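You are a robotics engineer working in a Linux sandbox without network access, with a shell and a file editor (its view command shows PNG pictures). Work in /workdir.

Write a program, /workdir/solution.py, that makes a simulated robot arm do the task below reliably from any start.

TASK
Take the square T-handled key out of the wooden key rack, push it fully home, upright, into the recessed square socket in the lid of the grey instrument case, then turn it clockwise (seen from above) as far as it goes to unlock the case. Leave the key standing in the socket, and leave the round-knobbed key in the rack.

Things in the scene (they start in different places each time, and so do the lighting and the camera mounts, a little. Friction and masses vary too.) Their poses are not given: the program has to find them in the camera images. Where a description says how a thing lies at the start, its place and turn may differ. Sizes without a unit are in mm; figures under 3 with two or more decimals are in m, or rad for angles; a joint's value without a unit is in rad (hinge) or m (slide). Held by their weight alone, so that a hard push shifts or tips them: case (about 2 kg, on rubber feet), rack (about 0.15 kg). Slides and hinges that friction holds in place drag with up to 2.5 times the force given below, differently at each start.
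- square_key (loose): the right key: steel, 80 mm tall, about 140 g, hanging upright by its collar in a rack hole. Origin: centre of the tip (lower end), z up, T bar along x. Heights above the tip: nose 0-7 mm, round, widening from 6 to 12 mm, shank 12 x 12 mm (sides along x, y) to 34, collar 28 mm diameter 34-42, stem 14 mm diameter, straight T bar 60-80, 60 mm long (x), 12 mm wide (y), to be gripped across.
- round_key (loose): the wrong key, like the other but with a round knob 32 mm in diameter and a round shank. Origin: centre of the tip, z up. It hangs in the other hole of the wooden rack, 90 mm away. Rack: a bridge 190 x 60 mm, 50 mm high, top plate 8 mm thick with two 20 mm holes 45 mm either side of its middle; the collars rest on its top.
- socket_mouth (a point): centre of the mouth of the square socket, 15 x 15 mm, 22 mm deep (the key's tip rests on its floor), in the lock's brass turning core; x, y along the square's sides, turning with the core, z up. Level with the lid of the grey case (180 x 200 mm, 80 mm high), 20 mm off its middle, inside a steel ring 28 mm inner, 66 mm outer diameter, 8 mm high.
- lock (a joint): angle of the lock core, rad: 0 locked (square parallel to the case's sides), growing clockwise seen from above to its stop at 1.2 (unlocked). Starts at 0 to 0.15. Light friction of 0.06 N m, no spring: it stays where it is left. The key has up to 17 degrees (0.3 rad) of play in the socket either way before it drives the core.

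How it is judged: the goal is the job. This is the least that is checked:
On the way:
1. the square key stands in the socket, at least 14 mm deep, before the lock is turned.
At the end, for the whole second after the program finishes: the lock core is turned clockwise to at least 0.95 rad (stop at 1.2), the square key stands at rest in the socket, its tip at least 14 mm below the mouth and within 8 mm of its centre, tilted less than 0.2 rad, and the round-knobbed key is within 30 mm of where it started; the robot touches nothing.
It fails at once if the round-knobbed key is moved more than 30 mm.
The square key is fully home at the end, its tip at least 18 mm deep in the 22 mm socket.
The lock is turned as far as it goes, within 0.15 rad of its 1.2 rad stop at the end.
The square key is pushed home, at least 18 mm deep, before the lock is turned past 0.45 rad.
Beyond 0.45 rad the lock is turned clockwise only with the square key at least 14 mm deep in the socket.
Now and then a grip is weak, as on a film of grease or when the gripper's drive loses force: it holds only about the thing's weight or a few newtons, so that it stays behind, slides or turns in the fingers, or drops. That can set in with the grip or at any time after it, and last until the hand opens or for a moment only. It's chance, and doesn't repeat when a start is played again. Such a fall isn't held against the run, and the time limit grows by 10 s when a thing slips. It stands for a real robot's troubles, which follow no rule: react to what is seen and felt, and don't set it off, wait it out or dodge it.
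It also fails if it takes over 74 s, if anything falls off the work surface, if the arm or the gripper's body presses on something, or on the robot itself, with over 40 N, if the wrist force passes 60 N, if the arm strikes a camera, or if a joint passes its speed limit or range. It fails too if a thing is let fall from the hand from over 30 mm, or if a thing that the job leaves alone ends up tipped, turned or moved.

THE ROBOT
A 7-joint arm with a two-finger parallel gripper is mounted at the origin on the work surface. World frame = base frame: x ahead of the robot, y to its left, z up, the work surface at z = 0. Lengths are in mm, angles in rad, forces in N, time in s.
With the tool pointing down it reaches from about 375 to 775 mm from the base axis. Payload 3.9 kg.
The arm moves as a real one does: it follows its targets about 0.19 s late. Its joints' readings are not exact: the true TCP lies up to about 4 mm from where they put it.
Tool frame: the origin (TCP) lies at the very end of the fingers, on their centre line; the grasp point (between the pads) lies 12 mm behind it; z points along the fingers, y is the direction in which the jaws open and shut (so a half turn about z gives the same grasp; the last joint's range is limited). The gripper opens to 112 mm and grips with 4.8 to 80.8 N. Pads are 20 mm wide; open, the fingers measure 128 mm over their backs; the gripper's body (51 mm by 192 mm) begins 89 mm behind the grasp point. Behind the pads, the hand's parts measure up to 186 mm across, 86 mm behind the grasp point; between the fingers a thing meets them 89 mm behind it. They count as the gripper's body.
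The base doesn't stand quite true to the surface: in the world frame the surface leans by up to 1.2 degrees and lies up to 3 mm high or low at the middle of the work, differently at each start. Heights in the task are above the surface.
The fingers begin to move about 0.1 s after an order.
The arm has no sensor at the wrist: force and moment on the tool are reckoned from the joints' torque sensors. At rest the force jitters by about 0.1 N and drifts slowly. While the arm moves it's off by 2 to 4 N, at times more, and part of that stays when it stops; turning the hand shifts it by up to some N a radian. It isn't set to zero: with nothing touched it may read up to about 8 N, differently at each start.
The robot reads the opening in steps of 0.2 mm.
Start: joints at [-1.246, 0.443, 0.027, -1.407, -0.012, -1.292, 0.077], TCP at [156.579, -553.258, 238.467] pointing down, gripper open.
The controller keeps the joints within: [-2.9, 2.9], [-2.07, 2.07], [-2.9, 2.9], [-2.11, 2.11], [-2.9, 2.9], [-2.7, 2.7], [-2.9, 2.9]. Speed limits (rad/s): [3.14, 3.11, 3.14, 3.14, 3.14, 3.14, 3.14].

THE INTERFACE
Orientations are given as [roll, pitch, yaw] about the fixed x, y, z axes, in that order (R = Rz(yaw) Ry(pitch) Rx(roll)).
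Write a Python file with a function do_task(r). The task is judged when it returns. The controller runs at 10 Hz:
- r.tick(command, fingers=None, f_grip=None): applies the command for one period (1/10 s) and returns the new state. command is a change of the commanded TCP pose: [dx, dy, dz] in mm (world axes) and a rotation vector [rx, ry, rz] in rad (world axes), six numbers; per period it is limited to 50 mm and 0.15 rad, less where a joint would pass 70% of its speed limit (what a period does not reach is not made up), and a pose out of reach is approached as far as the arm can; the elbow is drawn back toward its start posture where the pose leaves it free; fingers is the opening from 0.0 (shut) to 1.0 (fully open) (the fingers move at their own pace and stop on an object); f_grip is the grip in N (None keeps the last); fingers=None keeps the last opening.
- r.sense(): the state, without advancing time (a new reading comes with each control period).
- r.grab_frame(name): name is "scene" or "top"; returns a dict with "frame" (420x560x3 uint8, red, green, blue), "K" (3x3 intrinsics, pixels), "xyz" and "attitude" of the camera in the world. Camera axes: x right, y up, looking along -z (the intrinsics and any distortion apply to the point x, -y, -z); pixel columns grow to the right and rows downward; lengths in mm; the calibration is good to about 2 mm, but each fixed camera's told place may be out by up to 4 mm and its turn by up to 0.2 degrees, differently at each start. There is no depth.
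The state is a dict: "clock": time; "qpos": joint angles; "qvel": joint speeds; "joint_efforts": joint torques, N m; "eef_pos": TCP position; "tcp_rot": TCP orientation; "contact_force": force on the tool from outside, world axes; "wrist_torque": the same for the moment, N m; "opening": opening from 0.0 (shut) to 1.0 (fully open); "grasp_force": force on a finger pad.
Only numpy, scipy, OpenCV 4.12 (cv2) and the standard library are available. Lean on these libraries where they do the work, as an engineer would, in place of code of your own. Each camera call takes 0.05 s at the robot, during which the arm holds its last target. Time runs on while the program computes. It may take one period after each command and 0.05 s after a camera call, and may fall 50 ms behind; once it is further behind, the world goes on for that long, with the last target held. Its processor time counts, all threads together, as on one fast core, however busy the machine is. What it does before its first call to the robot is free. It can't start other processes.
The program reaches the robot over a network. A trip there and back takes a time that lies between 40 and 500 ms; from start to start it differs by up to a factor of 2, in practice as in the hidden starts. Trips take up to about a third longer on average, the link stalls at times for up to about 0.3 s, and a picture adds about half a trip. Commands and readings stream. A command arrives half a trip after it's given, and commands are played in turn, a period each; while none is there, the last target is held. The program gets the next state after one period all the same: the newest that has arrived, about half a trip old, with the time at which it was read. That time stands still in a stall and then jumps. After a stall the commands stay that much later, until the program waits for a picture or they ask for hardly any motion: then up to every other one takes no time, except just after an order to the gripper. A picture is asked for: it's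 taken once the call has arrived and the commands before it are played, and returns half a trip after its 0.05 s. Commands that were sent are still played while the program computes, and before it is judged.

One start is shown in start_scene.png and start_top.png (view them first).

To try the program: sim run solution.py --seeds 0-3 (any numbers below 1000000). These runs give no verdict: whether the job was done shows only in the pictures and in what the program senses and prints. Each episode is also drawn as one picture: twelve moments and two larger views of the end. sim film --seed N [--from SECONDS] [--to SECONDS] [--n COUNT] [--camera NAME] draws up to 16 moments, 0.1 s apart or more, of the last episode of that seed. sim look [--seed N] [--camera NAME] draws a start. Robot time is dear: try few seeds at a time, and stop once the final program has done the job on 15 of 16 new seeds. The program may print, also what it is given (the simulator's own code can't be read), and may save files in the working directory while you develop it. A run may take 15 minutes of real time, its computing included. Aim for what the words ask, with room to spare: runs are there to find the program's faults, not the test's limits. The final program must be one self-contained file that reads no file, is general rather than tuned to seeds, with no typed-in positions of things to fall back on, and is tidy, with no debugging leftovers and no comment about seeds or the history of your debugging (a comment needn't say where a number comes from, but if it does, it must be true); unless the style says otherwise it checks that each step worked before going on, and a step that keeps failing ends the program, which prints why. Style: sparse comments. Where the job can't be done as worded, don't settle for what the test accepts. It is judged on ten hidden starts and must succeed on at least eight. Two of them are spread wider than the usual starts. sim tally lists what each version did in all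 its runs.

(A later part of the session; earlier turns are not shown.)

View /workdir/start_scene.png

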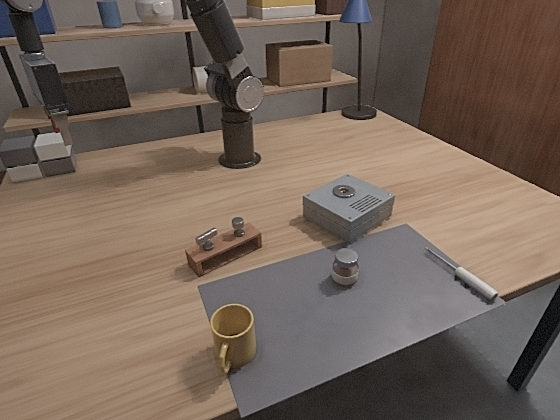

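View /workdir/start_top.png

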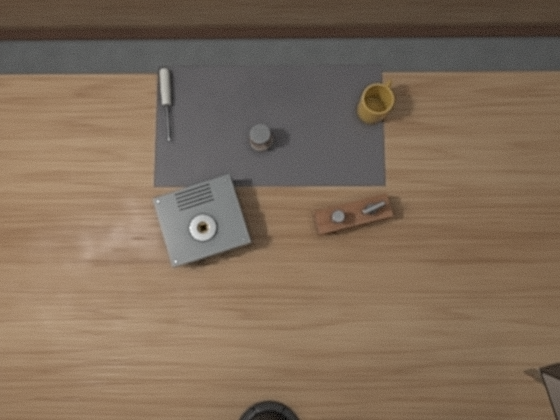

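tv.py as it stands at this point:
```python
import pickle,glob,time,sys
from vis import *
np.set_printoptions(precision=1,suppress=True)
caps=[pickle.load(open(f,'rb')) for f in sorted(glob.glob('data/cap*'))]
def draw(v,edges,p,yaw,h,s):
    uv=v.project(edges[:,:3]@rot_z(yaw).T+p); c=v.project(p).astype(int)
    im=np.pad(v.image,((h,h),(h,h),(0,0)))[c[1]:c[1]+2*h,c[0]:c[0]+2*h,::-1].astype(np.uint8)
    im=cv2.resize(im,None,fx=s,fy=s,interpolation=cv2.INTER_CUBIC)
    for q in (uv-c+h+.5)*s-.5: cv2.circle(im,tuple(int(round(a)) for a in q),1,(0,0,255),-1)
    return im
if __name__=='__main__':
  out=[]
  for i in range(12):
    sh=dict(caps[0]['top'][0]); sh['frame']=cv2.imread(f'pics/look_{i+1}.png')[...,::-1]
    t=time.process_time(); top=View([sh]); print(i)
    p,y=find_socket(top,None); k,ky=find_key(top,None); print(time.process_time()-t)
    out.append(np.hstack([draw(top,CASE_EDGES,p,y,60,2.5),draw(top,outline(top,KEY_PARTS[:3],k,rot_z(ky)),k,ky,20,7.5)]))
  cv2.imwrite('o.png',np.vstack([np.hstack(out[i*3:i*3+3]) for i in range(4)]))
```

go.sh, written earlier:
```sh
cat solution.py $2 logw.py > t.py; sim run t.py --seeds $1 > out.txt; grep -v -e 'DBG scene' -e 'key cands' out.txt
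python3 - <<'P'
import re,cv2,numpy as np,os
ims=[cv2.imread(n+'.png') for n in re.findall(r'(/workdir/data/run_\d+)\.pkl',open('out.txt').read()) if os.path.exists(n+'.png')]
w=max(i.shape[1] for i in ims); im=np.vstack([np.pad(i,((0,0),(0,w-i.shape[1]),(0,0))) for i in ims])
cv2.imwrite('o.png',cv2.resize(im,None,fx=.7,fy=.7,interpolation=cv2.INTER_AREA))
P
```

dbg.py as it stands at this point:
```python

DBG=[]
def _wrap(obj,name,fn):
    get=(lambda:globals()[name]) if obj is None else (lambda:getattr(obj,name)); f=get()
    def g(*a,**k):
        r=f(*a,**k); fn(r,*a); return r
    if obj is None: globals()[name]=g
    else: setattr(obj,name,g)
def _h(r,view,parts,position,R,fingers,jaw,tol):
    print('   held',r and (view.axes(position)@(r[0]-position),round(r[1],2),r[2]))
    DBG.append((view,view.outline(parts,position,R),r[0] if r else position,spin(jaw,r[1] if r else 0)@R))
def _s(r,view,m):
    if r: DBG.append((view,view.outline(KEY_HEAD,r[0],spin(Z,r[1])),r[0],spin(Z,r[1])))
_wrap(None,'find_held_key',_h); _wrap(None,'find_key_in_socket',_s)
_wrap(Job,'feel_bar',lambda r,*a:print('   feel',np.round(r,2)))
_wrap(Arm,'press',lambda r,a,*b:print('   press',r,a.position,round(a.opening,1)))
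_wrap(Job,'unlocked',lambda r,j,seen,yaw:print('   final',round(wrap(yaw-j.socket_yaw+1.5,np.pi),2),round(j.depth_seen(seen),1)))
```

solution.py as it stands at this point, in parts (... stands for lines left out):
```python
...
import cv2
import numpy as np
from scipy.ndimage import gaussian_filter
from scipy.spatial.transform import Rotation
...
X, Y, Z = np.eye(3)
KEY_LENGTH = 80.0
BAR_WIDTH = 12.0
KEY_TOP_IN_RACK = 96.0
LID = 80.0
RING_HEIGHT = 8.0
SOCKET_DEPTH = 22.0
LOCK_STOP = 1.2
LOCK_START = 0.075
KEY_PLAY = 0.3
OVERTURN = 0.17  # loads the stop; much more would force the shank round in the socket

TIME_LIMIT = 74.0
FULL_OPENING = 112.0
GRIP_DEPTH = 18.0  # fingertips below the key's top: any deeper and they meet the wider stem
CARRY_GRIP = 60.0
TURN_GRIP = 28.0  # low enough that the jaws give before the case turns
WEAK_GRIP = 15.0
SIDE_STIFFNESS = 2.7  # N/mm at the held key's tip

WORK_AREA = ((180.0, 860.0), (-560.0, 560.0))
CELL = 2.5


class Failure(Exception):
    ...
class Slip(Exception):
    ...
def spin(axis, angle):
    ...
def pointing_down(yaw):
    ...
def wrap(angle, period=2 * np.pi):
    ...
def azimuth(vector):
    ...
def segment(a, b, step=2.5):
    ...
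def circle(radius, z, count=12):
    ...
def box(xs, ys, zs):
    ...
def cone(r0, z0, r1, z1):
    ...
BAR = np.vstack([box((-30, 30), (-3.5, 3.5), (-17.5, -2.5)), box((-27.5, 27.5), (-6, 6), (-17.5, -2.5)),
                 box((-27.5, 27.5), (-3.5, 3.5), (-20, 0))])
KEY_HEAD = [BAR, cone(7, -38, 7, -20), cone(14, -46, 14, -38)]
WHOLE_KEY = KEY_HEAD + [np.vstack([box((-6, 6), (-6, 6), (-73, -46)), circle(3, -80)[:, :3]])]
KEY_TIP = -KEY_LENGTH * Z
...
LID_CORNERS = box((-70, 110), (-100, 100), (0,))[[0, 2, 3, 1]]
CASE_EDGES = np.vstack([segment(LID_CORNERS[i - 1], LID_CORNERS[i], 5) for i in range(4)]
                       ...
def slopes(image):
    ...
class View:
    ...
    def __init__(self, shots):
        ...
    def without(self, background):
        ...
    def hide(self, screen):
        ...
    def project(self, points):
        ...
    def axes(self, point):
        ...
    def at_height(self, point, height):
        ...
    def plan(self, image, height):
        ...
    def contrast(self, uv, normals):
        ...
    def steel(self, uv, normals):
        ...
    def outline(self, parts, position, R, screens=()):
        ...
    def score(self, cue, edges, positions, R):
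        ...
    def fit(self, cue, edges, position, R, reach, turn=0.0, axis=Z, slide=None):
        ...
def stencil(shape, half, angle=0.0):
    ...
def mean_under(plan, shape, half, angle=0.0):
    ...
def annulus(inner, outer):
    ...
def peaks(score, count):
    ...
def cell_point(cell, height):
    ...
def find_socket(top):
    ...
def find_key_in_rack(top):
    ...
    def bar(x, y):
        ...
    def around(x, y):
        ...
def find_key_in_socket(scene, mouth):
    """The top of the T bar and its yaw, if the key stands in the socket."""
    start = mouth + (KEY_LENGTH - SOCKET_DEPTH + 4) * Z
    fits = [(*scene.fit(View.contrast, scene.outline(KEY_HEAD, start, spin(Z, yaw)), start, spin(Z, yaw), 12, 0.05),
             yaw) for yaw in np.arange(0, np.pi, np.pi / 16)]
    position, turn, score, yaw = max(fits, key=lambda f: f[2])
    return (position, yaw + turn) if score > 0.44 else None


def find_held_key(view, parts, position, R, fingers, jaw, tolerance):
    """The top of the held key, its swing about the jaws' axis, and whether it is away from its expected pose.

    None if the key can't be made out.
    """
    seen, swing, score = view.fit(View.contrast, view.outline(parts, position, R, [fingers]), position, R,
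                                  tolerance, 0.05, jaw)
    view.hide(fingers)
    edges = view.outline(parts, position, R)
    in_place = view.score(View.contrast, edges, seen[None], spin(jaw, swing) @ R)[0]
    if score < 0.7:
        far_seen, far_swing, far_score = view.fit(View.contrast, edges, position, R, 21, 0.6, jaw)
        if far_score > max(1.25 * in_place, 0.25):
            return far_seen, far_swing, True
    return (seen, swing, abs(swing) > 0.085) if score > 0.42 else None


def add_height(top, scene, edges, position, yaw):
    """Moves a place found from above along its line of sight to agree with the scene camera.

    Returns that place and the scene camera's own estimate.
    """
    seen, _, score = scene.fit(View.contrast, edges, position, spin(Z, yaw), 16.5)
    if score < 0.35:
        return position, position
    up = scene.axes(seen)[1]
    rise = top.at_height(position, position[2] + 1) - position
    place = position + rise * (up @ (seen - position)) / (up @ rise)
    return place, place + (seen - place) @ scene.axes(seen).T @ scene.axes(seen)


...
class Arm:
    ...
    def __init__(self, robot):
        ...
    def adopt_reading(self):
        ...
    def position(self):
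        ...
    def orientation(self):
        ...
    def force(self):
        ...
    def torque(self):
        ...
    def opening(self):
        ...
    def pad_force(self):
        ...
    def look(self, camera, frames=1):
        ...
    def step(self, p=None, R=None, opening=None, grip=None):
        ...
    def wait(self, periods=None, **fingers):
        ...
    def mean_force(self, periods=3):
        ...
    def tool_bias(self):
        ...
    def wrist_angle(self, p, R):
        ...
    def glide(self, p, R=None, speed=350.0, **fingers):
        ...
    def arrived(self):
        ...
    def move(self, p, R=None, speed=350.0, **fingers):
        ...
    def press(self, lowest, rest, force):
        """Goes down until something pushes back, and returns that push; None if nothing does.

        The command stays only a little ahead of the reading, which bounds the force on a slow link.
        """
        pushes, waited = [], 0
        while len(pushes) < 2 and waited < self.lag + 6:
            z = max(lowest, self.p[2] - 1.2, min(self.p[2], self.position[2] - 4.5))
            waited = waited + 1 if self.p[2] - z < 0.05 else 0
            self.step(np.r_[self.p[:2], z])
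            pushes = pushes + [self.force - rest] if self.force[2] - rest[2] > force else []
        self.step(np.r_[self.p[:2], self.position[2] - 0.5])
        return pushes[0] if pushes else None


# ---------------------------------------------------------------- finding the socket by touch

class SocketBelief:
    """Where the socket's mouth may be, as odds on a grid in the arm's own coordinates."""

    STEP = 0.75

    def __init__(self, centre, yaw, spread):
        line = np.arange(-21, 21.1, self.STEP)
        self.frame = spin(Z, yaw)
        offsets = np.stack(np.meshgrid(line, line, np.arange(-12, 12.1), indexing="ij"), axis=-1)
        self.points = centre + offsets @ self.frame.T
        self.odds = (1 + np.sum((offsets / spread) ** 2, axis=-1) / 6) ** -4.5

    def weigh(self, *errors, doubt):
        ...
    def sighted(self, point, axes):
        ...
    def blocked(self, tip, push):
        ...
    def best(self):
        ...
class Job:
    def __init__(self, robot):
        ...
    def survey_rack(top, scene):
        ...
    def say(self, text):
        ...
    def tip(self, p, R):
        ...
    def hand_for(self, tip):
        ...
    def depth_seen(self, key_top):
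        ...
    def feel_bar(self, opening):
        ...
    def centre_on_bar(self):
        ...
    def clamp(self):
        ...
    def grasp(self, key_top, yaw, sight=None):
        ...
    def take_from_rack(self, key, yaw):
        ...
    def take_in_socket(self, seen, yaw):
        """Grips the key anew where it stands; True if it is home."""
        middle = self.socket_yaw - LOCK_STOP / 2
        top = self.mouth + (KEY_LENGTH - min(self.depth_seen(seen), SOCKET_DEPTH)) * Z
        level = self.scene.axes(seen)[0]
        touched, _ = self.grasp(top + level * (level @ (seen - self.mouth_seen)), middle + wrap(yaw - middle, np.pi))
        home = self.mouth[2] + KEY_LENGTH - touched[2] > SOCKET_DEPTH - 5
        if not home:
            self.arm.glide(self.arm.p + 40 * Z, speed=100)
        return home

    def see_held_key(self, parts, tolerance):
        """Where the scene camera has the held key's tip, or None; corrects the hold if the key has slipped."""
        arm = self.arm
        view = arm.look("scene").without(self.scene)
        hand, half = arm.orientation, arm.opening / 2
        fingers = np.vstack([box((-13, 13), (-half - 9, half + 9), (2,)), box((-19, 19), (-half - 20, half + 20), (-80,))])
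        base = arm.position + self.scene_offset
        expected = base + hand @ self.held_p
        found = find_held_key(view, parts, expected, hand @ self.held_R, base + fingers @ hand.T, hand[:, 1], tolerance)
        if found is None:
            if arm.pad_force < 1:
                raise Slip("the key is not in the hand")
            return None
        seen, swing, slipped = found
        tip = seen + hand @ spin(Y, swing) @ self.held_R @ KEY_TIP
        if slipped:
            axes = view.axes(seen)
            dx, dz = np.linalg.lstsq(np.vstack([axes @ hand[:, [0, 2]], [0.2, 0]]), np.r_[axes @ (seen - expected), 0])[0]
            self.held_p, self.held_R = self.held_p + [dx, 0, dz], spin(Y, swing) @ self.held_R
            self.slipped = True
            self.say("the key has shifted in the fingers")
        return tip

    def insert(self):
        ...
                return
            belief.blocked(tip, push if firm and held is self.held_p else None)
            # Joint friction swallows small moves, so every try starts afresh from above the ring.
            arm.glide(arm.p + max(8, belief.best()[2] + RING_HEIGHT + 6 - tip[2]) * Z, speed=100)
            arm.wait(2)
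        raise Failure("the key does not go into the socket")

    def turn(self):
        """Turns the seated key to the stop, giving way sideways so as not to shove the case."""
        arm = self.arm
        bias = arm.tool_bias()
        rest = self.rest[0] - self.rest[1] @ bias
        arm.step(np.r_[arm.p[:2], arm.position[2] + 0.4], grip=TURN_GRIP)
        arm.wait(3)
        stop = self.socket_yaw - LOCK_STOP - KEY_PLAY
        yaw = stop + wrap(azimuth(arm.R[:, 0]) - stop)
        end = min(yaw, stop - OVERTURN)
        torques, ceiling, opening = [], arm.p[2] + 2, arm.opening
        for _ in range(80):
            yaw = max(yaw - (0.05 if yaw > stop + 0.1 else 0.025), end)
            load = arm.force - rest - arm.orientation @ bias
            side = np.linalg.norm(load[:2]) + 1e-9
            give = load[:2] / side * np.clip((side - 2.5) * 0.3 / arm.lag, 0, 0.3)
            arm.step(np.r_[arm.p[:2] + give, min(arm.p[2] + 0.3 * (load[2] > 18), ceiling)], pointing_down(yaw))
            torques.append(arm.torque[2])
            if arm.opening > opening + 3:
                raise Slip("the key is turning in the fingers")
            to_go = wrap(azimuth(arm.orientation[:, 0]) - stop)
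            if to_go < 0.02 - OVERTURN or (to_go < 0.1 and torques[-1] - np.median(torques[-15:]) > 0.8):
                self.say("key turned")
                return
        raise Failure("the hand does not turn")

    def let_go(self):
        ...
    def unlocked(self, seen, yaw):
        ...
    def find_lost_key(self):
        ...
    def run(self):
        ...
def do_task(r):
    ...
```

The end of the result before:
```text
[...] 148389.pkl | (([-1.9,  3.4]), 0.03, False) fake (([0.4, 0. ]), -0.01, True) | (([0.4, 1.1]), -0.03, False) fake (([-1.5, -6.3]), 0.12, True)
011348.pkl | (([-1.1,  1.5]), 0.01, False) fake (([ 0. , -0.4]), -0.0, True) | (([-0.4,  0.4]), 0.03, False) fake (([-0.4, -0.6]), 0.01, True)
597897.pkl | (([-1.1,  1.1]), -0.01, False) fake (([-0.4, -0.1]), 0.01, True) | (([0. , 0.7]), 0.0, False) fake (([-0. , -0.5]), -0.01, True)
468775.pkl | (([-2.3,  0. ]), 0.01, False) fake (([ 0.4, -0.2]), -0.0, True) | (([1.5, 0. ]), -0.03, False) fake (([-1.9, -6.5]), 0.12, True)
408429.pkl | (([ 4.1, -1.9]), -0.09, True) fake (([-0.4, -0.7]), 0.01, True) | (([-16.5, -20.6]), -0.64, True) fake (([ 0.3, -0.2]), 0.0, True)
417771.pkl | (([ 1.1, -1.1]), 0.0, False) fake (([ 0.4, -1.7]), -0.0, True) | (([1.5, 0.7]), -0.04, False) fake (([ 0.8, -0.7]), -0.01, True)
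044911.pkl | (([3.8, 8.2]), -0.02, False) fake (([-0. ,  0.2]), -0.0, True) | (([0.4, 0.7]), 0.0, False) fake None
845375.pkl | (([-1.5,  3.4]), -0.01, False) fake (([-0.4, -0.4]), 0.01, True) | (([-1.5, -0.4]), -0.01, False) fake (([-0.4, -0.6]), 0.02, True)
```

```bash
cd /workdir; python3 - <<'E'
s=open('solution.py').read()
a=s.index("def find_held_key("); b=s.index("def add_height(")
s=s[:a]+'''def find_held_key(view, position, R, fingers):
    """The top of the held key, its swing about the jaws' axis, and whether it is away from its expected pose.

    None if the key can't be made out.
    """
    jaw = R[:, 1]
    seen, swing, score = view.fit(View.contrast, view.outline(WHOLE_KEY, position, R, [fingers]), position, R,
                                  7.5, 0.05, jaw)
    if score < 0.72:
        view.hide(fingers)
        edges = view.outline(WHOLE_KEY, position, R)
        in_place = view.score(View.contrast, edges, seen[None], spin(jaw, swing) @ R)[0]
        far_seen, far_swing, far_score = view.fit(View.contrast, edges, position, R, 21, 0.6, jaw)
        if far_score > max(1.25 * in_place, 0.28):
            return far_seen, far_swing, abs(far_swing) > 0.12 or np.linalg.norm(far_seen - position) > 7.5
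    return (seen, swing, False) if score > 0.42 else None


'''+s[b:]
a=s.index("    def see_held_key("); b=s.index("    def turn(self)")
s=s[:a]+'''    def see_held_key(self, first):
        """Looks at the key as it hangs in the air, and corrects its pose in the hand if it has slipped.

        Unless the key has plainly slipped, the first look goes to match the camera to the arm.
        """
        arm = self.arm
        view = arm.look("scene").without(self.scene)
        hand, half = arm.orientation, arm.opening / 2
        fingers = np.vstack([box((-13, 13), (-half - 9, half + 9), (2,)),
                             box((-19, 19), (-half - 20, half + 20), (-80,))])
        tcp = arm.position + self.scene_offset
        expected, R = tcp + hand @ self.held_p, hand @ self.held_R
        found = find_held_key(view, expected, R, tcp + fingers @ hand.T)
        if found is None:
            if arm.pad_force < 1:
                raise Slip("the key is not in the hand")
            return False
        seen, swing, slipped = found
        axes = view.axes(seen)
        tip_error = seen + R @ spin(Y, swing) @ KEY_TIP - self.tip(tcp, hand)
        if slipped or (not first and np.abs(axes @ tip_error).max() > 3.5):
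            moves = np.vstack([axes @ hand[:, [0, 2]], [0.2, 0]])
            along, down = np.linalg.lstsq(moves, np.r_[axes @ (seen - expected), 0])[0]
            self.held_p, self.held_R = self.held_p + [along, 0, down], self.held_R @ spin(Y, swing)
            self.slipped = True
            self.say("the key has shifted in the fingers")
        elif first:
            self.scene_offset = self.scene_offset + tip_error
        return True

    def insert(self):
        """Sights the key over the socket, then feels its way in until the key is home."""
        arm = self.arm
        p, R = self.hand_for(self.mouth + HOVER * Z)
        arm.glide(np.r_[p[:2], max(arm.p[2], p[2])], R)
        arm.move(p, R)
        belief = SocketBelief(self.mouth, self.socket_yaw - LOCK_START)
        self.scene_offset = self.mouth_seen - self.mouth
        if self.see_held_key(first=True):
            belief.sighted(self.mouth_seen - self.scene_offset, self.scene.axes(self.mouth_seen))
        self.mouth, way_is_clear = belief.best(), False
        for _ in range(8):
            arm.move(*self.hand_for(self.mouth + (RING_HEIGHT + 4) * Z))
            rest, opening = arm.mean_force(), arm.opening
            self.rest = rest, arm.R
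            lowest = self.hand_for(self.mouth - (SOCKET_DEPTH + (1 if way_is_clear else 7)) * Z)[0][2]
            push = arm.press(lowest, rest, 10.0)
            stop = np.r_[arm.p[:2], arm.position[2]], arm.R
            # A key that is pushed up between the pads brings its wider stem between them.
            firm = push is not None and arm.opening < opening + 1.2
            depth = self.mouth[2] - self.tip(*stop)[2]
            self.say(f"the key stops {depth:.0f} mm deep" if firm else "the key gives way in the fingers")
            if depth > HOME_DEPTH and (firm or way_is_clear):
                self.mouth = self.tip(*stop) + SOCKET_DEPTH * Z
                if self.slipped or not firm or arm.pad_force < WEAK_GRIP or arm.opening > BAR_WIDTH + 1.2:
                    raise Slip("the key is in, but needs a fresh grip")
                return

            # Joint friction swallows small moves, so every try starts afresh from above.
            arm.move(arm.p + (depth + HOVER) * Z, speed=120)
            self.see_held_key(first=False)
            tip = self.tip(*stop)
            way_is_clear = self.mouth[2] - tip[2] > HOME_DEPTH
            if way_is_clear:
                self.mouth = tip + SOCKET_DEPTH * Z
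            else:
                belief.blocked(tip, push if firm else None)
                self.mouth = belief.best()
        raise Failure("the key does not go into the socket")

'''+s[b:]
s=s.replace("def __init__(self, centre, yaw, spread):","def __init__(self, centre, yaw):").replace("(offsets / spread)","(offsets / [3.0, 3.0, 2.5])")
s=s.replace("SIDE_STIFFNESS = 2.7","HOVER = 30.0\nHOME_DEPTH = 14.5  # halfway between a shank caught on the mouth and a tip on the floor\nSIDE_STIFFNESS = 2.7")
s=s.replace("> SOCKET_DEPTH - 5\n","> HOME_DEPTH\n")
open('solution.py','w').write(s)
d=open('dbg.py').read()
d=d.replace("def _h(r,view,parts,position,R,fingers,jaw,tol):","def _h(r,view,position,R,fingers):\n    parts=WHOLE_KEY; jaw=R[:,1]")
open('dbg.py','w').write(d)
E
bash go.sh 8 dbg.py;  bash go.sh 11 dbg.py; sim tally | tail -2
```

```text
seed 8: ran (35.03 s, 1.75 s of it while the program computed)
  peaks (forces smoothed over 0.04 s; joint_speed as a share of its limit): {'wrist_N': 24.72, 'joint_speed': 0.23}
  printed:
       press [-0.9   1.08  8.42] [ 584.21 -253.17   97.32] 5.9
       feel [2.19 0.09]
     13.9 s  key gripped
       held (array([ 5.62, -0.  ]), np.float64(0.09), False)
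       press [-0.5  -2.36 11.21] [404.26 351.6  121.3 ] 11.6
     26.0 s  the key stops 21 mm deep
     30.5 s  key turned
       final -0.27 20.0
     33.3 s  the case is unlocked
    /workdir/data/run_8477307565.pkl 33.6667
seed 8 drawn, picture: /workdir/pics/film_19_8.png
1 run
seed 11: ran (37.95 s, 1.32 s of it while the program computed)
  peaks (forces smoothed over 0.04 s; joint_speed as a share of its limit): {'wrist_N': 25.96, 'joint_speed': 0.24}
  printed:
       press [-3.54  1.51 10.8 ] [ 503.09 -259.11   95.78] 5.9
       feel [6.81 0.12]
       feel [ 2.07 -0.2 ]
     17.6 s  key gripped
       held (array([1.13, 1.5 ]), np.float64(-0.02), False)
       press [-2.97  1.27 13.24] [419.11 301.15 111.93] 11.8
     28.9 s  the key stops 25 mm deep
     33.4 s  key turned
       final -0.18 19.2
     36.4 s  the case is unlocked
    /workdir/data/run_8534867304.pkl 36.5583
seed 11 drawn, picture: /workdir/pics/film_20_11.png
1 run
version 9, t.py: 2 runs, on seeds 8,11; peak wrist force 26 N, highest fall 0 mm, largest shift of a thing to be left alone 1 mm
The program as it stands hasn't run.
```

```bash
cd /workdir; cat dbg.py > injC.py; cat >> injC.py <<'E'
_cl=Job.clamp; _n=[0]
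def _clamp(self):
    _n[0]+=1; arm=self.arm
    if _n[0]>1: return _cl(self)
    R=arm.R; arm.move(arm.p+7*Z,R@spin(Y,0.25)); _cl(self)
    arm.glide(arm.p+50*Z,speed=100); arm.glide(arm.p+10*Z,R); arm.glide(arm.p-0*Z)
Job.clamp=_clamp
E
cat dbg.py > injD.py; cat >> injD.py <<'E'
_pr=Arm.press; _n=[0]
def _press(self,lowest,rest,force):
    if force>9 and _n[0]==0:
        _n[0]=1; self.wait(5,grip=4.8,opening=0); self.move(self.p+[3.5,0,0])
    return _pr(self,lowest,rest,force)
Arm.press=_press
E
bash go.sh 14 injC.py; cp o.png o1.png; bash go.sh 15 injD.py; python3 -c "
import cv2,numpy as np
cv2.imwrite('o.png',np.hstack([cv2.imread('o1.png'),cv2.imread('o.png')]))"
```

View /workdir/o.png

```text
seed 14: ran (38.08 s, 2.52 s of it while the program computed)
  peaks (forces smoothed over 0.04 s; joint_speed as a share of its limit): {'wrist_N': 21.79, 'joint_speed': 0.28}
  printed:
       press [-2.74  1.7   6.87] [535.6  213.02  95.22] 5.9
       feel [0. 0.]
     15.6 s  key gripped
       held (array([ 0.75, -6.  ]), np.float64(0.26), np.True_)
     20.1 s  the key has shifted in the fingers
       press [ 2.3   0.72 10.29] [ 613.88 -191.63  129.96] 11.6
     26.7 s  the key stops 19 mm deep
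     26.7 s  the key is in, but needs a fresh grip
    Stopped: the key is neither in the rack nor in the socket
    /workdir/data/run_8602033247.pkl 36.7083
seed 14 drawn, picture: /workdir/pics/film_21_14.png
1 run
seed 15: ran (49.86 s, 2.18 s of it while the program computed)
  peaks (forces smoothed over 0.04 s; joint_speed as a share of its limit): {'wrist_N': 24.27, 'joint_speed': 0.22}
  printed:
       press [-1.69  1.6   7.4 ] [ 494.48 -297.11   90.52] 5.9
       feel [0. 0.]
     13.1 s  key gripped
       held (array([0.37, 2.25]), np.float64(-0.02), False)
       press [-2.6  -1.06 10.35] [435.15 197.99 133.73] 12.3
     22.5 s  the key stops 8 mm deep
       held (array([-1.13,  2.25]), np.float64(-0.01), False)
       press [-2.93 -1.18 10.89] [433.45 197.37 118.99] 12.1
     29.6 s  the key stops 22 mm deep
     29.6 s  the key is in, but needs a fresh grip
       press [0.44 2.83 6.27] [434.1  198.75 139.96] 5.9
       feel [0. 0.]
     40.6 s  key gripped
     45.5 s  key turned
       final -0.14 18.8
     48.1 s  the case is unlocked
    /workdir/data/run_8666865126.pkl 48.4083
seed 15 drawn, picture: /workdir/pics/film_22_15.png
1 run
```

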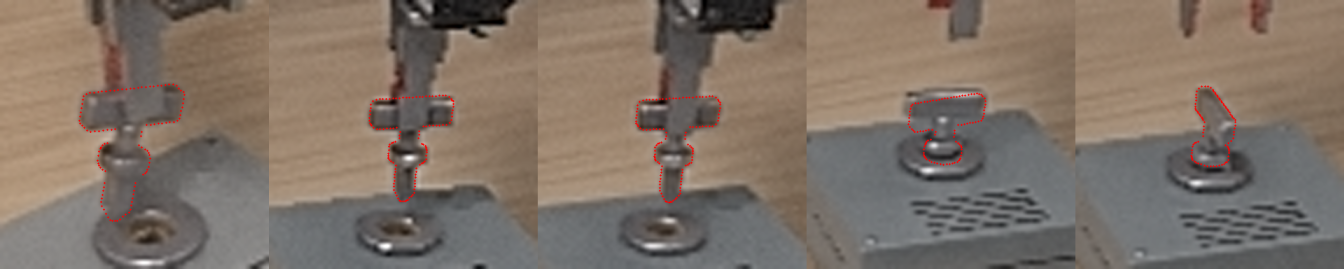

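```bash
cd /workdir; cat > tv6.py <<'E'
from solution import *
import pickle,glob
from tv import draw
out=[]
def best(scene,mouth):
    start = mouth + (KEY_LENGTH - SOCKET_DEPTH + 4) * Z
    fits = [(*scene.fit(View.contrast, scene.outline(KEY_HEAD, start, spin(Z, yaw)), start, spin(Z, yaw), 12, 0.05), yaw) for yaw in np.arange(0, np.pi, np.pi / 16)]
    return max(fits, key=lambda f: f[2]),start
for n in sorted(glob.glob('data/run_8*pkl')):
    t,f=pickle.load(open(n,'rb')); top=View([x[2] for x in f[:2]]); s0=View([f[2][2],f[3][2]])
    mo,cy=find_socket(top); mo,se=add_height(top,s0,CASE_EDGES,mo,cy); seen=set()
    for x in f[4:]:
        s=t[x[1]-1][3]
        if x[0]=='scene' and s['opening']*112>30 and x[1] not in seen:
            seen.add(x[1]); v=View([y[2] for y in f if y[0]=='scene' and y[1]==x[1]]).without(s0)
            (p,tu,sc,y),st=best(v,se); print(n[-10:],s['eef_pos'].round(),round(float(sc),2),round(wrap(y+tu-s['tcp_rot'][2],np.pi),2),(v.axes(p)@(p-st+4*Z)).round(1))
            out.append(draw(v,v.outline(KEY_HEAD,p,spin(Z,y+tu)),p,y+tu,30,5))
out+=[out[0]*0]*(-len(out)%6)
cv2.imwrite('o.png',np.vstack([np.hstack(out[i:i+6]) for i in range(0,len(out),6)]))
E
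python3 tv6.py
```

View /workdir/o.png

```text
011348.pkl [474. 164. 231.] 0.04 -0.16 [-2.6 -1.6]
011348.pkl [ 158. -552.  238.] 0.04 -0.55 [-1.1 -2.3]
011348.pkl [ 588. -297.  193.] 0.63 0.04 [0.4 2.6]
597897.pkl [ 520. -188.  197.] 0.65 -0.08 [-0.  -2.5]
468775.pkl [535. 221. 199.] 0.63 0.0 [ 0.4 -1.3]
417771.pkl [ 508. -260.  152.] 0.16 -0.14 [-6.4 -1.6]
417771.pkl [ 157. -553.  239.] 0.03 0.9 [11.3 -9.8]
417771.pkl [415. 307. 188.] 0.56 -0.01 [0.8 1.8]
044911.pkl [ 426. -243.  199.] 0.5 0.05 [0.4 2.3]
845375.pkl [ 480. -155.  197.] 0.71 -0.02 [-0.8  2. ]
307565.pkl [400. 353. 197.] 0.51 -0.1 [-3.   1.8]
867304.pkl [414. 309. 186.] 0.58 -0.01 [0.8 2.5]
033247.pkl [ 614. -192.  203.] 0.39 -0.11 [3.4 4.8]
033247.pkl [ 157. -552.  240.] 0.45 0.87 [3.4 4.4]
865126.pkl [432. 197. 193.] 0.49 0.22 [ 1.9 -5. ]
865126.pkl [429. 200. 195.] 0.5 0.03 [-0.   2.9]
```

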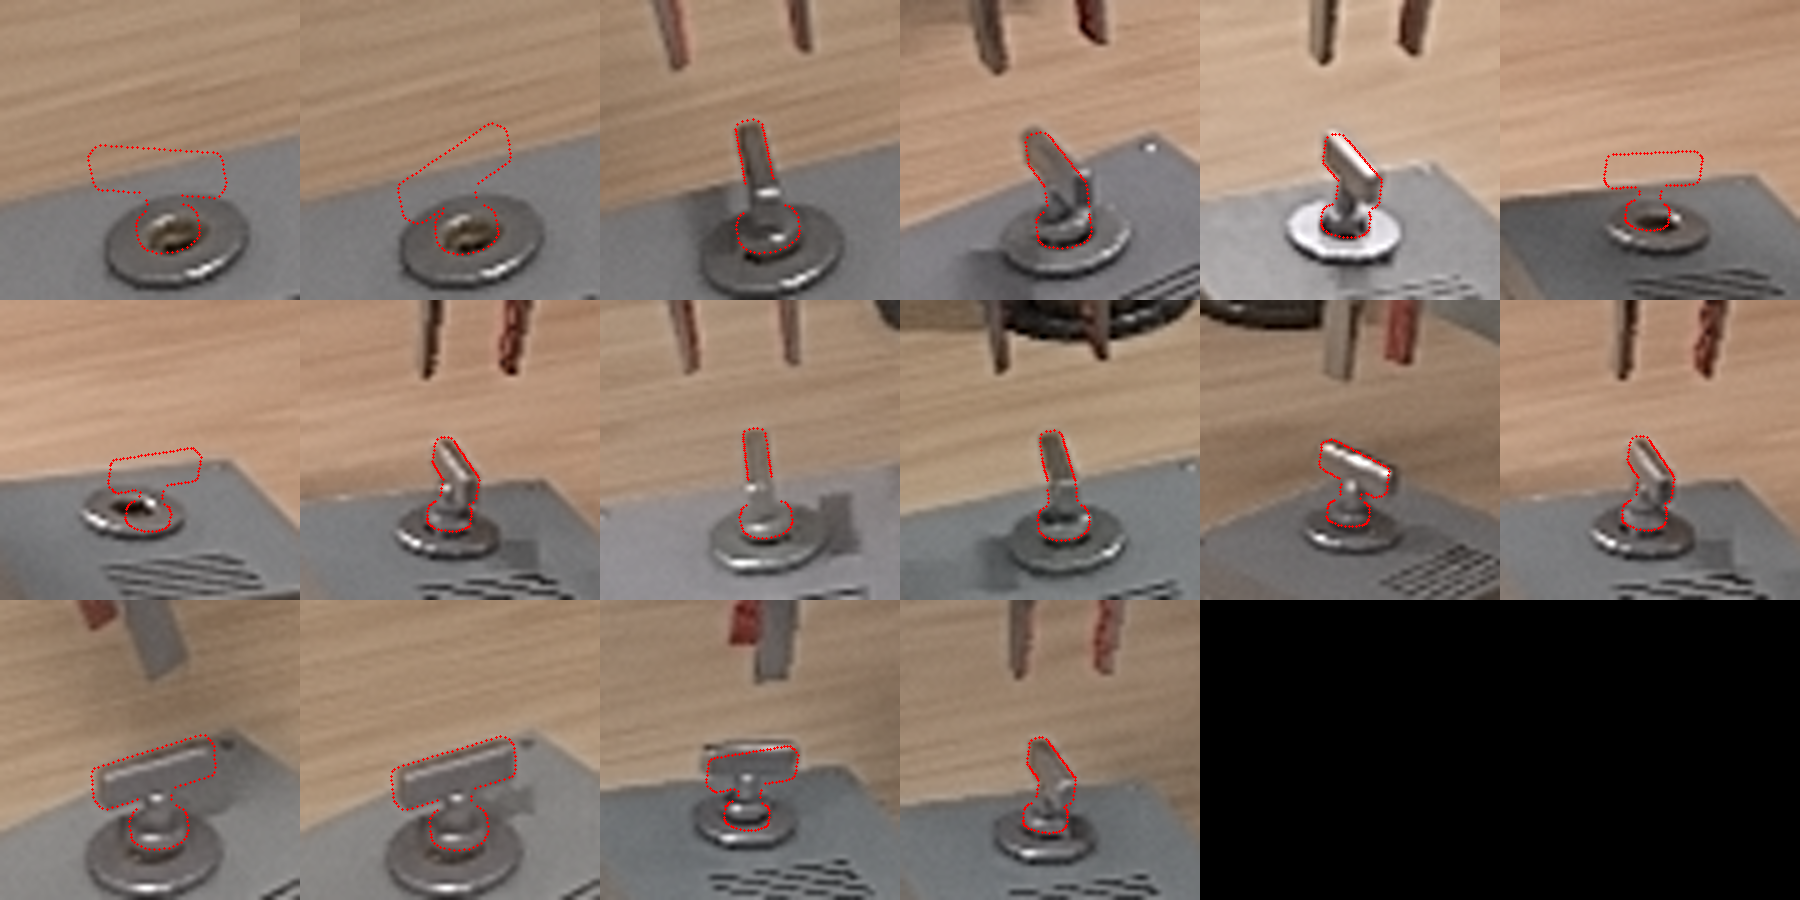

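```bash
cd /workdir; python3 - <<'E'
s=open('solution.py').read()
s=s.replace("if score > 0.44 else None","if score > 0.28 else None").replace("arm.p[2] + 2, arm.opening","arm.p[2] + 1.5, arm.opening")
s=s.replace('''        self.step(np.r_[self.p[:2], self.position[2] - 0.5])
        return pushes''','''        height = self.position[2]
        self.step(np.r_[self.p[:2], height - 0.5])
        self.wait(self.lag - 1)
        if pushes and self.position[2] < height - 2.2:  # it was only a catch
            return self.press(lowest, rest, force)
        return pushes''')
open('solution.py','w').write(s)
import pickle,glob,numpy as np
for n in sorted(glob.glob('data/run_8*pkl')):
    t,f=pickle.load(open(n,'rb')); i=[i for i,x in enumerate(t) if x[2] in(28,35)]
    if not i: continue
    i=i[-1]; j=next(j for j in range(i,len(t)) if t[j][2]==10); z=[x[3]['eef_pos'][2] for x in t[i:j+2]]
    print(n[-10:],'rise during turn: max %.1f end %.1f'%(max(z)-z[0],z[-1]-z[0]))
E
sed -n '/^def find_key_in_socket/,$p' solution.py; awk 'length>120' solution.py
```

```text
011348.pkl rise during turn: max 0.1 end -1.2
597897.pkl rise during turn: max 0.4 end -0.1
468775.pkl rise during turn: max 0.1 end -0.4
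417771.pkl rise during turn: max 0.2 end -0.3
044911.pkl rise during turn: max 0.7 end -0.1
845375.pkl rise during turn: max 1.0 end 0.7
307565.pkl rise during turn: max 0.4 end -0.1
867304.pkl rise during turn: max 0.2 end -0.2
865126.pkl rise during turn: max 1.3 end 0.6
def find_key_in_socket(scene, mouth):
    """The top of the T bar and its yaw, if the key stands in the socket."""
    start = mouth + (KEY_LENGTH - SOCKET_DEPTH + 4) * Z
    fits = [(*scene.fit(View.contrast, scene.outline(KEY_HEAD, start, spin(Z, yaw)), start, spin(Z, yaw), 12, 0.05),
             yaw) for yaw in np.arange(0, np.pi, np.pi / 16)]
    position, turn, score, yaw = max(fits, key=lambda f: f[2])
    return (position, yaw + turn) if score > 0.28 else None


def find_held_key(view, position, R, fingers):
    """The top of the held key, its swing about the jaws' axis, and whether it is away from its expected pose.

    None if the key can't be made out.
    """
    jaw = R[:, 1]
    seen, swing, score = view.fit(View.contrast, view.outline(WHOLE_KEY, position, R, [fingers]), position, R,
                                  7.5, 0.05, jaw)
    if score < 0.72:
        view.hide(fingers)
        edges = view.outline(WHOLE_KEY, position, R)
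        in_place = view.score(View.contrast, edges, seen[None], spin(jaw, swing) @ R)[0]
        far_seen, far_swing, far_score = view.fit(View.contrast, edges, position, R, 21, 0.6, jaw)
        if far_score > max(1.25 * in_place, 0.28):
            return far_seen, far_swing, abs(far_swing) > 0.12 or np.linalg.norm(far_seen - position) > 7.5
    return (seen, swing, False) if score > 0.42 else None


def add_height(top, scene, edges, position, yaw):
    """Moves a place found from above along its line of sight to agree with the scene camera.

    Returns that place and the scene camera's own estimate.
    """
    seen, _, score = scene.fit(View.contrast, edges, position, spin(Z, yaw), 16.5)
    if score < 0.35:
        return position, position
    up = scene.axes(seen)[1]
    rise = top.at_height(position, position[2] + 1) - position
    place = position + rise * (up @ (seen - position)) / (up @ rise)
    return place, place + (seen - place) @ scene.axes(seen).T @ scene.axes(seen)


# ---------------------------------------------------------------- arm

class Arm:
    """Keeps track of the commanded pose, which the readings follow late."""

    def __init__(self, robot):
        self.robot = robot
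        self.state = robot.sense()
        self.lag = 6  # periods from a command to the reading that shows it done
        self.holding = False
        self.free_readings = []
        self.adopt_reading()

    def adopt_reading(self):
        self.p, self.R = self.position, self.orientation

    @property
    def position(self):
        return np.array(self.state["eef_pos"], float)

    @property
    def orientation(self):
        return Rotation.from_euler("xyz", self.state["tcp_rot"]).as_matrix()

    @property
    def force(self):
        return np.array(self.state["contact_force"], float)

    @property
    def torque(self):
        return np.array(self.state["wrist_torque"], float)

    @property
    def opening(self):
        return self.state["opening"] * FULL_OPENING

    @property
    def pad_force(self):
        return self.state["grasp_force"]

    def look(self, camera, frames=1):
        start = self.robot.sense()["clock"]
        shots = [self.robot.grab_frame(camera) for _ in range(frames)]
        self.state = self.robot.sense()
        if frames > 1:
            self.lag = int(np.clip(round(2.5 + 10 * (self.state["clock"] - start) / frames), 4, 10))
        return View(shots)

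    def step(self, p=None, R=None, opening=None, grip=None):
        p, R = self.p if p is None else p, self.R if R is None else R
        command = np.r_[p - self.p, Rotation.from_matrix(R @ self.R.T).as_rotvec()]
        self.p, self.R = np.array(p, float), R
        self.state = self.robot.tick(command, None if opening is None else opening / FULL_OPENING, grip)
        if self.holding and self.opening < BAR_WIDTH - 4:
            self.holding = False
            raise Slip("the key left the fingers")

    def wait(self, periods=None, **fingers):
        for _ in range(periods or self.lag):
            self.step(**fingers)

    def mean_force(self, periods=3):
        forces = []
        for _ in range(periods):
            self.step()
            forces.append(self.force)
        return np.mean(forces, axis=0)

    def tool_bias(self):
        """The part of the force reading's error that turns with the hand, from readings in free air."""
        rows = np.vstack([np.hstack([np.eye(3), R]) for R, _ in self.free_readings] + [0.5 * np.eye(6)])
        forces = np.concatenate([force for _, force in self.free_readings] + [np.zeros(6)])
        return np.linalg.lstsq(rows, forces)[0][3:] * [1, 1, 0]

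    def wrist_angle(self, p, R):
        """The hand's turn about its own axis, from the middle of the last joint's range."""
        x = spin(Z, -azimuth(p)) @ Rotation.align_vectors([-Z], [R[:, 2]])[0].apply(R[:, 0])
        return azimuth(x)

    def glide(self, p, R=None, speed=350.0, **fingers):
        """Moves on an arc about the base, turning the hand the way that its last joint allows."""
        R = self.R if R is None else R
        ends = []
        for q, S in ((self.p, self.R), (p, R)):
            lean = Rotation.align_vectors([spin(Z, -azimuth(q)) @ S[:, 2]], [-Z])[0].as_rotvec()
            ends.append(np.r_[np.hypot(*q[:2]), azimuth(q), q[2], self.wrist_angle(q, S), lean])
        start, change = ends[0], ends[1] - ends[0]
        length = np.linalg.norm([change[0], change[1] * max(start[0], ends[1][0]), change[2]])
        angle = np.hypot(abs(change[1] + change[3]), np.linalg.norm(change[4:])) + 0.3 * abs(change[1])
        ramp = int(np.clip(np.sqrt(length + 200 * angle) / 3, 1, 5))
        cruise = max(ramp, int(np.ceil(10 * max(length / speed, angle / 1.3))))
        for share in np.cumsum(np.convolve(np.ones(cruise) / cruise, np.ones(ramp) / ramp)):
            radius, bearing, z, wrist, *lean = start + share * change
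            around = spin(Z, bearing)
            self.step(around @ [radius, 0, z], around @ spin(np.array(lean), 1) @ pointing_down(wrist), **fingers)
            if self.position[2] > 175:
                self.free_readings.append((self.orientation, self.force))

    def arrived(self):
        turn = Rotation.from_matrix(self.R @ self.orientation.T).magnitude()
        return np.linalg.norm(self.position - self.p) < 2.0 and turn < 0.02

    def move(self, p, R=None, speed=350.0, **fingers):
        """A move through free space, checked on arrival."""
        R = self.R if R is None else R
        for _ in range(3):
            self.glide(p, R, speed, **fingers)
            for _ in range(self.lag + 12):
                self.step()
                if self.arrived():
                    return
            self.adopt_reading()
        raise Failure(f"the arm does not get to {np.round(p)}")

    def press(self, lowest, rest, force):
        """Goes down until something pushes back, and returns that push; None if nothing does.

        The command stays only a little ahead of the reading, which bounds the force on a slow link.
        """
        pushes, waited = [], 0
        while len(pushes) < 2 and waited < self.lag + 6:
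            z = max(lowest, self.p[2] - 1.2, min(self.p[2], self.position[2] - 4.5))
            waited = waited + 1 if self.p[2] - z < 0.05 else 0
            self.step(np.r_[self.p[:2], z])
            pushes = pushes + [self.force - rest] if self.force[2] - rest[2] > force else []
        height = self.position[2]
        self.step(np.r_[self.p[:2], height - 0.5])
        self.wait(self.lag - 1)
        if pushes and self.position[2] < height - 2.2:  # it was only a catch
            return self.press(lowest, rest, force)
        return pushes[0] if pushes else None


# ---------------------------------------------------------------- finding the socket by touch

class SocketBelief:
    """Where the socket's mouth may be, as odds on a grid in the arm's own coordinates."""

    STEP = 0.75

    def __init__(self, centre, yaw):
        line = np.arange(-21, 21.1, self.STEP)
        self.frame = spin(Z, yaw)
        offsets = np.stack(np.meshgrid(line, line, np.arange(-12, 12.1), indexing="ij"), axis=-1)
        self.points = centre + offsets @ self.frame.T
        self.odds = (1 + np.sum((offsets / [3.0, 3.0, 2.5]) ** 2, axis=-1) / 6) ** -4.5

    def weigh(self, *errors, doubt):
        """Takes in a measurement, given as its errors at each grid point in standard deviations."""
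        self.odds *= np.exp(-0.5 * sum(e ** 2 for e in errors)) + doubt
        self.odds /= self.odds.sum()

    def sighted(self, point, axes):
        errors = (self.points - point) @ axes.T
        self.weigh(errors[..., 0] / 1.2, errors[..., 1] / 1.5, doubt=0.003)

    def blocked(self, tip, push):
        """The tip was stopped short of home; push is the force on it, if that is known."""
        off = ((tip - self.points) @ self.frame)[..., :2]
        square, radius = np.abs(off).max(axis=-1), np.linalg.norm(off, axis=-1) + 1e-9
        in_mouth, in_ring = square < 4.5, radius < 11
        depth = np.select([in_mouth, in_ring], [6.5, 0.0], -RING_HEIGHT)
        bend = np.where(in_mouth[..., None], off - np.clip(off, -1.0, 1.0),
                        off * (in_ring * np.maximum(1 - 8 / radius, 0))[..., None])
        errors = [(self.points[..., 2] - depth - tip[2]) / (2.5 if push is None else 1.3)]
        if push is not None:
            miss = np.linalg.norm((push @ self.frame)[:2] + SIDE_STIFFNESS * bend, axis=-1)
            errors.append(miss / (1.0 + 0.12 * np.linalg.norm(push)))
        self.odds *= np.interp(square, [0.8, 2.0], [0.03, 1.0])
        self.weigh(*errors, doubt=1e-4)

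    def best(self):
        """The aim with the best odds of going straight in, or else of meeting the mouth with the nose."""
        flat = self.odds.sum(axis=2)
        worth = gaussian_filter(flat, 1.2 / self.STEP) + 2 * gaussian_filter(flat, 2.6 / self.STEP)
        i, j = np.unravel_index(worth.argmax(), flat.shape)
        patch = np.s_[max(i - 2, 0):i + 3, max(j - 2, 0):j + 3]
        return np.average(self.points[patch].reshape(-1, 3), axis=0, weights=self.odds[patch].ravel())


# ---------------------------------------------------------------- the job

class Job:
    def __init__(self, robot):
        self.arm = arm = Arm(robot)
        self.parking = arm.p
        top, self.scene = arm.look("top", 2), arm.look("scene", 2)
        self.top = top
        mouth, self.case_yaw = find_socket(top)
        self.mouth_surveyed, self.mouth_seen = add_height(top, self.scene, CASE_EDGES, mouth, self.case_yaw)
        self.rack_key = self.survey_rack(top, self.scene)
        if self.rack_key is None:
            raise Failure("the square key is not to be seen in the rack")
        self.mouth = None  # the socket's mouth in the arm's own coordinates
        self.socket_yaw = None  # the direction of a side of the socket, locked
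        self.held_p = self.held_R = None  # the key's pose in the tool frame
        self.scene_offset = None  # from where the arm has the key to where the scene camera has it
        self.rest = None  # the force reading in free air, and the hand's orientation then
        self.slipped = False

    @staticmethod
    def survey_rack(top, scene):
        found = find_key_in_rack(top)
        if found is None:
            return None
        position, yaw = found
        return add_height(top, scene, scene.outline(KEY_HEAD, position, spin(Z, yaw)), position, yaw)[0], yaw

    def say(self, text):
        print(f"{self.arm.state['clock']:5.1f} s  {text}")

    def tip(self, p, R):
        return p + R @ (self.held_p + self.held_R @ KEY_TIP)

    def hand_for(self, tip):
        """The hand's pose that holds the key upright, square to the socket, with its tip at a point."""
        R = spin(Z, self.socket_yaw - LOCK_START) @ self.held_R.T
        return tip - self.tip(0, R), R

    def depth_seen(self, key_top):
        """How deep in the socket the key is, by the scene camera."""
        up = self.scene.axes(key_top)[1]
        return KEY_LENGTH - up @ (key_top - self.mouth_seen) / up[2]

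    def feel_bar(self, opening):
        """Closes slowly to the first touch: how far off centre the bar is, and the moment it gives."""
        arm = self.arm
        moments = []
        while not (len(moments) > 2 and arm.pad_force > 0.1) and len(moments) < 45:
            if arm.opening < BAR_WIDTH + 4:
                return 0.0, 0.0
            moments.append(-arm.torque @ arm.R[:, 0])
            opening = max(opening - 1.5, BAR_WIDTH + 2)
            arm.step(opening=opening, grip=10)
        gap = (arm.opening + 0.75 - BAR_WIDTH) / 2
        touching = []
        for _ in range(4):
            touching.append(-arm.torque @ arm.R[:, 0])
            arm.step(opening=BAR_WIDTH + 2 * gap + 3)
        return gap, np.mean(touching) - np.mean(moments[-2:])

    def centre_on_bar(self):
        """Shifts the open hand until closing it won't drag the key aside; returns the shift."""
        arm = self.arm
        start = arm.p
        gap, moment = self.feel_bar(arm.opening)
        if gap > 2.5:
            side = arm.R[:, 1] * (1 if moment > 0 else -1)
            wide = BAR_WIDTH + 4 * gap + 4
            arm.wait(2, opening=wide)
            arm.move(arm.p + gap * side)
            arm.wait(4)
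            second, _ = self.feel_bar(wide)
            if second > gap:  # the moment pointed the wrong way
                arm.move(arm.p - (second + 2 * gap) / 2 * side)
                arm.wait(4)
        return arm.p - start

    def clamp(self):
        """Grips the bar, opening and closing again if the grip is weak."""
        arm = self.arm
        for _ in range(3):
            arm.wait(3, opening=0, grip=10)
            arm.wait(arm.lag + 2, opening=0, grip=CARRY_GRIP)
            if abs(arm.opening - BAR_WIDTH) > 3:
                raise Slip(f"the fingers closed to {arm.opening:.1f} mm, not on the bar")
            if arm.pad_force > WEAK_GRIP:
                arm.holding, self.slipped = True, False
                self.held_p, self.held_R = -GRIP_DEPTH * Z, spin(X, np.pi)
                return
            self.say(f"weak grip, {arm.pad_force:.0f} N")
            arm.wait(arm.lag + 3, opening=36, grip=10)
        raise Slip("the grip stays weak")

    def grasp(self, key_top, yaw, sight=None):
        """Feels for the top of the upright key and grips its bar.

        The key lies on the line of sight of the view `sight`, if one is given. Returns the key's top
        as found and the sideways error found by the pads.
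        """
        arm = self.arm
        arm.glide(key_top + 45 * Z, pointing_down(yaw), speed=450, opening=BAR_WIDTH / 2, grip=CARRY_GRIP)
        arm.move(key_top + 14 * Z)
        if arm.press(key_top[2] - 15, arm.mean_force(), 5.5) is None:
            raise Slip("the fingertips did not find the top of the key")
        height = arm.position[2]
        key_top = sight.at_height(key_top, height) if sight else np.r_[key_top[:2], height]
        arm.glide(key_top + 7 * Z)
        arm.wait(2)
        arm.wait(3, opening=36)
        arm.move(key_top - (GRIP_DEPTH + 0.5) * Z, speed=50)
        offset = self.centre_on_bar()
        self.clamp()
        self.say("key gripped")
        return key_top, offset

    def take_from_rack(self, key, yaw):
        middle = azimuth(key) + 0.95
        yaw = middle + wrap(yaw - middle, np.pi)
        guess = self.top.at_height(key, 0.25 * key[2] + 0.75 * KEY_TOP_IN_RACK)
        touched, offset = self.grasp(guess, yaw, self.top)
        height = (self.mouth_surveyed[2] + touched[2] - key[2] + LID) / 2
        self.mouth = self.top.at_height(self.mouth_surveyed, height) + 0.6 * offset

        # Of the four ways in, take one that keeps the bar broadside to the camera and leaves room to turn.
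        broadside = yaw + wrap(azimuth(self.scene.axes(self.mouth)[0]) - yaw, np.pi)
        wanted = azimuth(self.mouth) + np.clip((yaw + 2 * broadside) / 3 - azimuth(self.mouth), 0.1, 1.75)
        self.socket_yaw = wanted + wrap(self.case_yaw - wanted, np.pi / 2)
        self.arm.glide(self.arm.p + 110 * Z, speed=130)

    def take_in_socket(self, seen, yaw):
        """Grips the key anew where it stands; True if it is home."""
        middle = self.socket_yaw - LOCK_STOP / 2
        top = self.mouth + (KEY_LENGTH - min(self.depth_seen(seen), SOCKET_DEPTH)) * Z
        level = self.scene.axes(seen)[0]
        touched, _ = self.grasp(top + level * (level @ (seen - self.mouth_seen)), middle + wrap(yaw - middle, np.pi))
        home = self.mouth[2] + KEY_LENGTH - touched[2] > HOME_DEPTH
        if not home:
            self.arm.glide(self.arm.p + 40 * Z, speed=100)
        return home

    def see_held_key(self, first):
        """Looks at the key as it hangs in the air, and corrects its pose in the hand if it has slipped.

        Unless the key has plainly slipped, the first look goes to match the camera to the arm.
        """
        arm = self.arm
        view = arm.look("scene").without(self.scene)
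        hand, half = arm.orientation, arm.opening / 2
        fingers = np.vstack([box((-13, 13), (-half - 9, half + 9), (2,)),
                             box((-19, 19), (-half - 20, half + 20), (-80,))])
        tcp = arm.position + self.scene_offset
        expected, R = tcp + hand @ self.held_p, hand @ self.held_R
        found = find_held_key(view, expected, R, tcp + fingers @ hand.T)
        if found is None:
            if arm.pad_force < 1:
                raise Slip("the key is not in the hand")
            return False
        seen, swing, slipped = found
        axes = view.axes(seen)
        tip_error = seen + R @ spin(Y, swing) @ KEY_TIP - self.tip(tcp, hand)
        if slipped or (not first and np.abs(axes @ tip_error).max() > 3.5):
            moves = np.vstack([axes @ hand[:, [0, 2]], [0.2, 0]])
            along, down = np.linalg.lstsq(moves, np.r_[axes @ (seen - expected), 0])[0]
            self.held_p, self.held_R = self.held_p + [along, 0, down], self.held_R @ spin(Y, swing)
            self.slipped = True
            self.say("the key has shifted in the fingers")
        elif first:
            self.scene_offset = self.scene_offset + tip_error
        return True

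    def insert(self):
        """Sights the key over the socket, then feels its way in until the key is home."""
        arm = self.arm
        p, R = self.hand_for(self.mouth + HOVER * Z)
        arm.glide(np.r_[p[:2], max(arm.p[2], p[2])], R)
        arm.move(p, R)
        belief = SocketBelief(self.mouth, self.socket_yaw - LOCK_START)
        self.scene_offset = self.mouth_seen - self.mouth
        if self.see_held_key(first=True):
            belief.sighted(self.mouth_seen - self.scene_offset, self.scene.axes(self.mouth_seen))
        self.mouth, way_is_clear = belief.best(), False
        for _ in range(8):
            arm.move(*self.hand_for(self.mouth + (RING_HEIGHT + 4) * Z))
            rest, opening = arm.mean_force(), arm.opening
            self.rest = rest, arm.R
            lowest = self.hand_for(self.mouth - (SOCKET_DEPTH + (1 if way_is_clear else 7)) * Z)[0][2]
            push = arm.press(lowest, rest, 10.0)
            stop = np.r_[arm.p[:2], arm.position[2]], arm.R
            # A key that is pushed up between the pads brings its wider stem between them.
            firm = push is not None and arm.opening < opening + 1.2
            depth = self.mouth[2] - self.tip(*stop)[2]
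            self.say(f"the key stops {depth:.0f} mm deep" if firm else "the key gives way in the fingers")
            if depth > HOME_DEPTH and (firm or way_is_clear):
                self.mouth = self.tip(*stop) + SOCKET_DEPTH * Z
                if self.slipped or not firm or arm.pad_force < WEAK_GRIP or arm.opening > BAR_WIDTH + 1.2:
                    raise Slip("the key is in, but needs a fresh grip")
                return

            # Joint friction swallows small moves, so every try starts afresh from above.
            arm.move(arm.p + (depth + HOVER) * Z, speed=120)
            self.see_held_key(first=False)
            tip = self.tip(*stop)
            way_is_clear = self.mouth[2] - tip[2] > HOME_DEPTH
            if way_is_clear:
                self.mouth = tip + SOCKET_DEPTH * Z
            else:
                belief.blocked(tip, push if firm else None)
                self.mouth = belief.best()
        raise Failure("the key does not go into the socket")

    def turn(self):
        """Turns the seated key to the stop, giving way sideways so as not to shove the case."""
        arm = self.arm
        bias = arm.tool_bias()
        rest = self.rest[0] - self.rest[1] @ bias
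        arm.step(np.r_[arm.p[:2], arm.position[2] + 0.4], grip=TURN_GRIP)
        arm.wait(3)
        stop = self.socket_yaw - LOCK_STOP - KEY_PLAY
        yaw = stop + wrap(azimuth(arm.R[:, 0]) - stop)
        end = min(yaw, stop - OVERTURN)
        torques, ceiling, opening = [], arm.p[2] + 1.5, arm.opening
        for _ in range(80):
            yaw = max(yaw - (0.05 if yaw > stop + 0.1 else 0.025), end)
            load = arm.force - rest - arm.orientation @ bias
            side = np.linalg.norm(load[:2]) + 1e-9
            give = load[:2] / side * np.clip((side - 2.5) * 0.3 / arm.lag, 0, 0.3)
            arm.step(np.r_[arm.p[:2] + give, min(arm.p[2] + 0.3 * (load[2] > 18), ceiling)], pointing_down(yaw))
            torques.append(arm.torque[2])
            if arm.opening > opening + 3:
                raise Slip("the key is turning in the fingers")
            to_go = wrap(azimuth(arm.orientation[:, 0]) - stop)
            if to_go < 0.02 - OVERTURN or (to_go < 0.1 and torques[-1] - np.median(torques[-15:]) > 0.8):
                self.say("key turned")
                return
        raise Failure("the hand does not turn")

    def let_go(self):
        arm = self.arm
        arm.holding = False
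        start = arm.opening
        for wider in (0.5, 1, 2, 4, 7, 12, 20, 32):
            arm.step(opening=min(start + wider, 60), grip=10)
        arm.wait(3)
        arm.move(arm.p + 75 * Z, speed=150)

    def unlocked(self, seen, yaw):
        short = wrap(yaw - (self.socket_yaw - LOCK_STOP - KEY_PLAY), np.pi)
        return self.depth_seen(seen) > 15 and -0.5 < short < -0.02

    def find_lost_key(self):
        arm = self.arm
        arm.glide(np.r_[arm.p[:2], self.parking[2]])
        arm.move(self.parking, spin(Z, azimuth(self.parking) - azimuth(arm.p)) @ arm.R, speed=550)
        found = self.survey_rack(arm.look("top", 2), arm.look("scene", 2))
        if found is None or np.linalg.norm((found[0] - self.rack_key[0])[:2]) > 25:
            raise Failure("the key is neither in the rack nor in the socket")
        return found

    def run(self):
        in_socket, in_rack = None, self.rack_key
        for _ in range(4):
            turned = False
            try:
                if not (in_socket and self.take_in_socket(*in_socket)):
                    if not in_socket:
                        self.take_from_rack(*in_rack)
                    self.insert()
                self.turn()
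                turned = True
            except Slip as slip:
                self.say(slip)
            self.let_go()
            view = self.arm.look("scene", 2).without(self.scene)
            in_socket = self.socket_yaw is not None and find_key_in_socket(view, self.mouth_seen)
            if turned and in_socket and self.unlocked(*in_socket):
                self.say("the case is unlocked")
                return
            if turned and self.arm.state["clock"] > TIME_LIMIT - 22:
                raise Failure("the turn can't be confirmed, and there is no time to repeat it")
            if not in_socket:
                in_rack = self.find_lost_key()
        raise Failure("the key keeps slipping")


def do_task(r):
    try:
        Job(r).run()
    except Failure as failure:
        print("Stopped:", failure)
```

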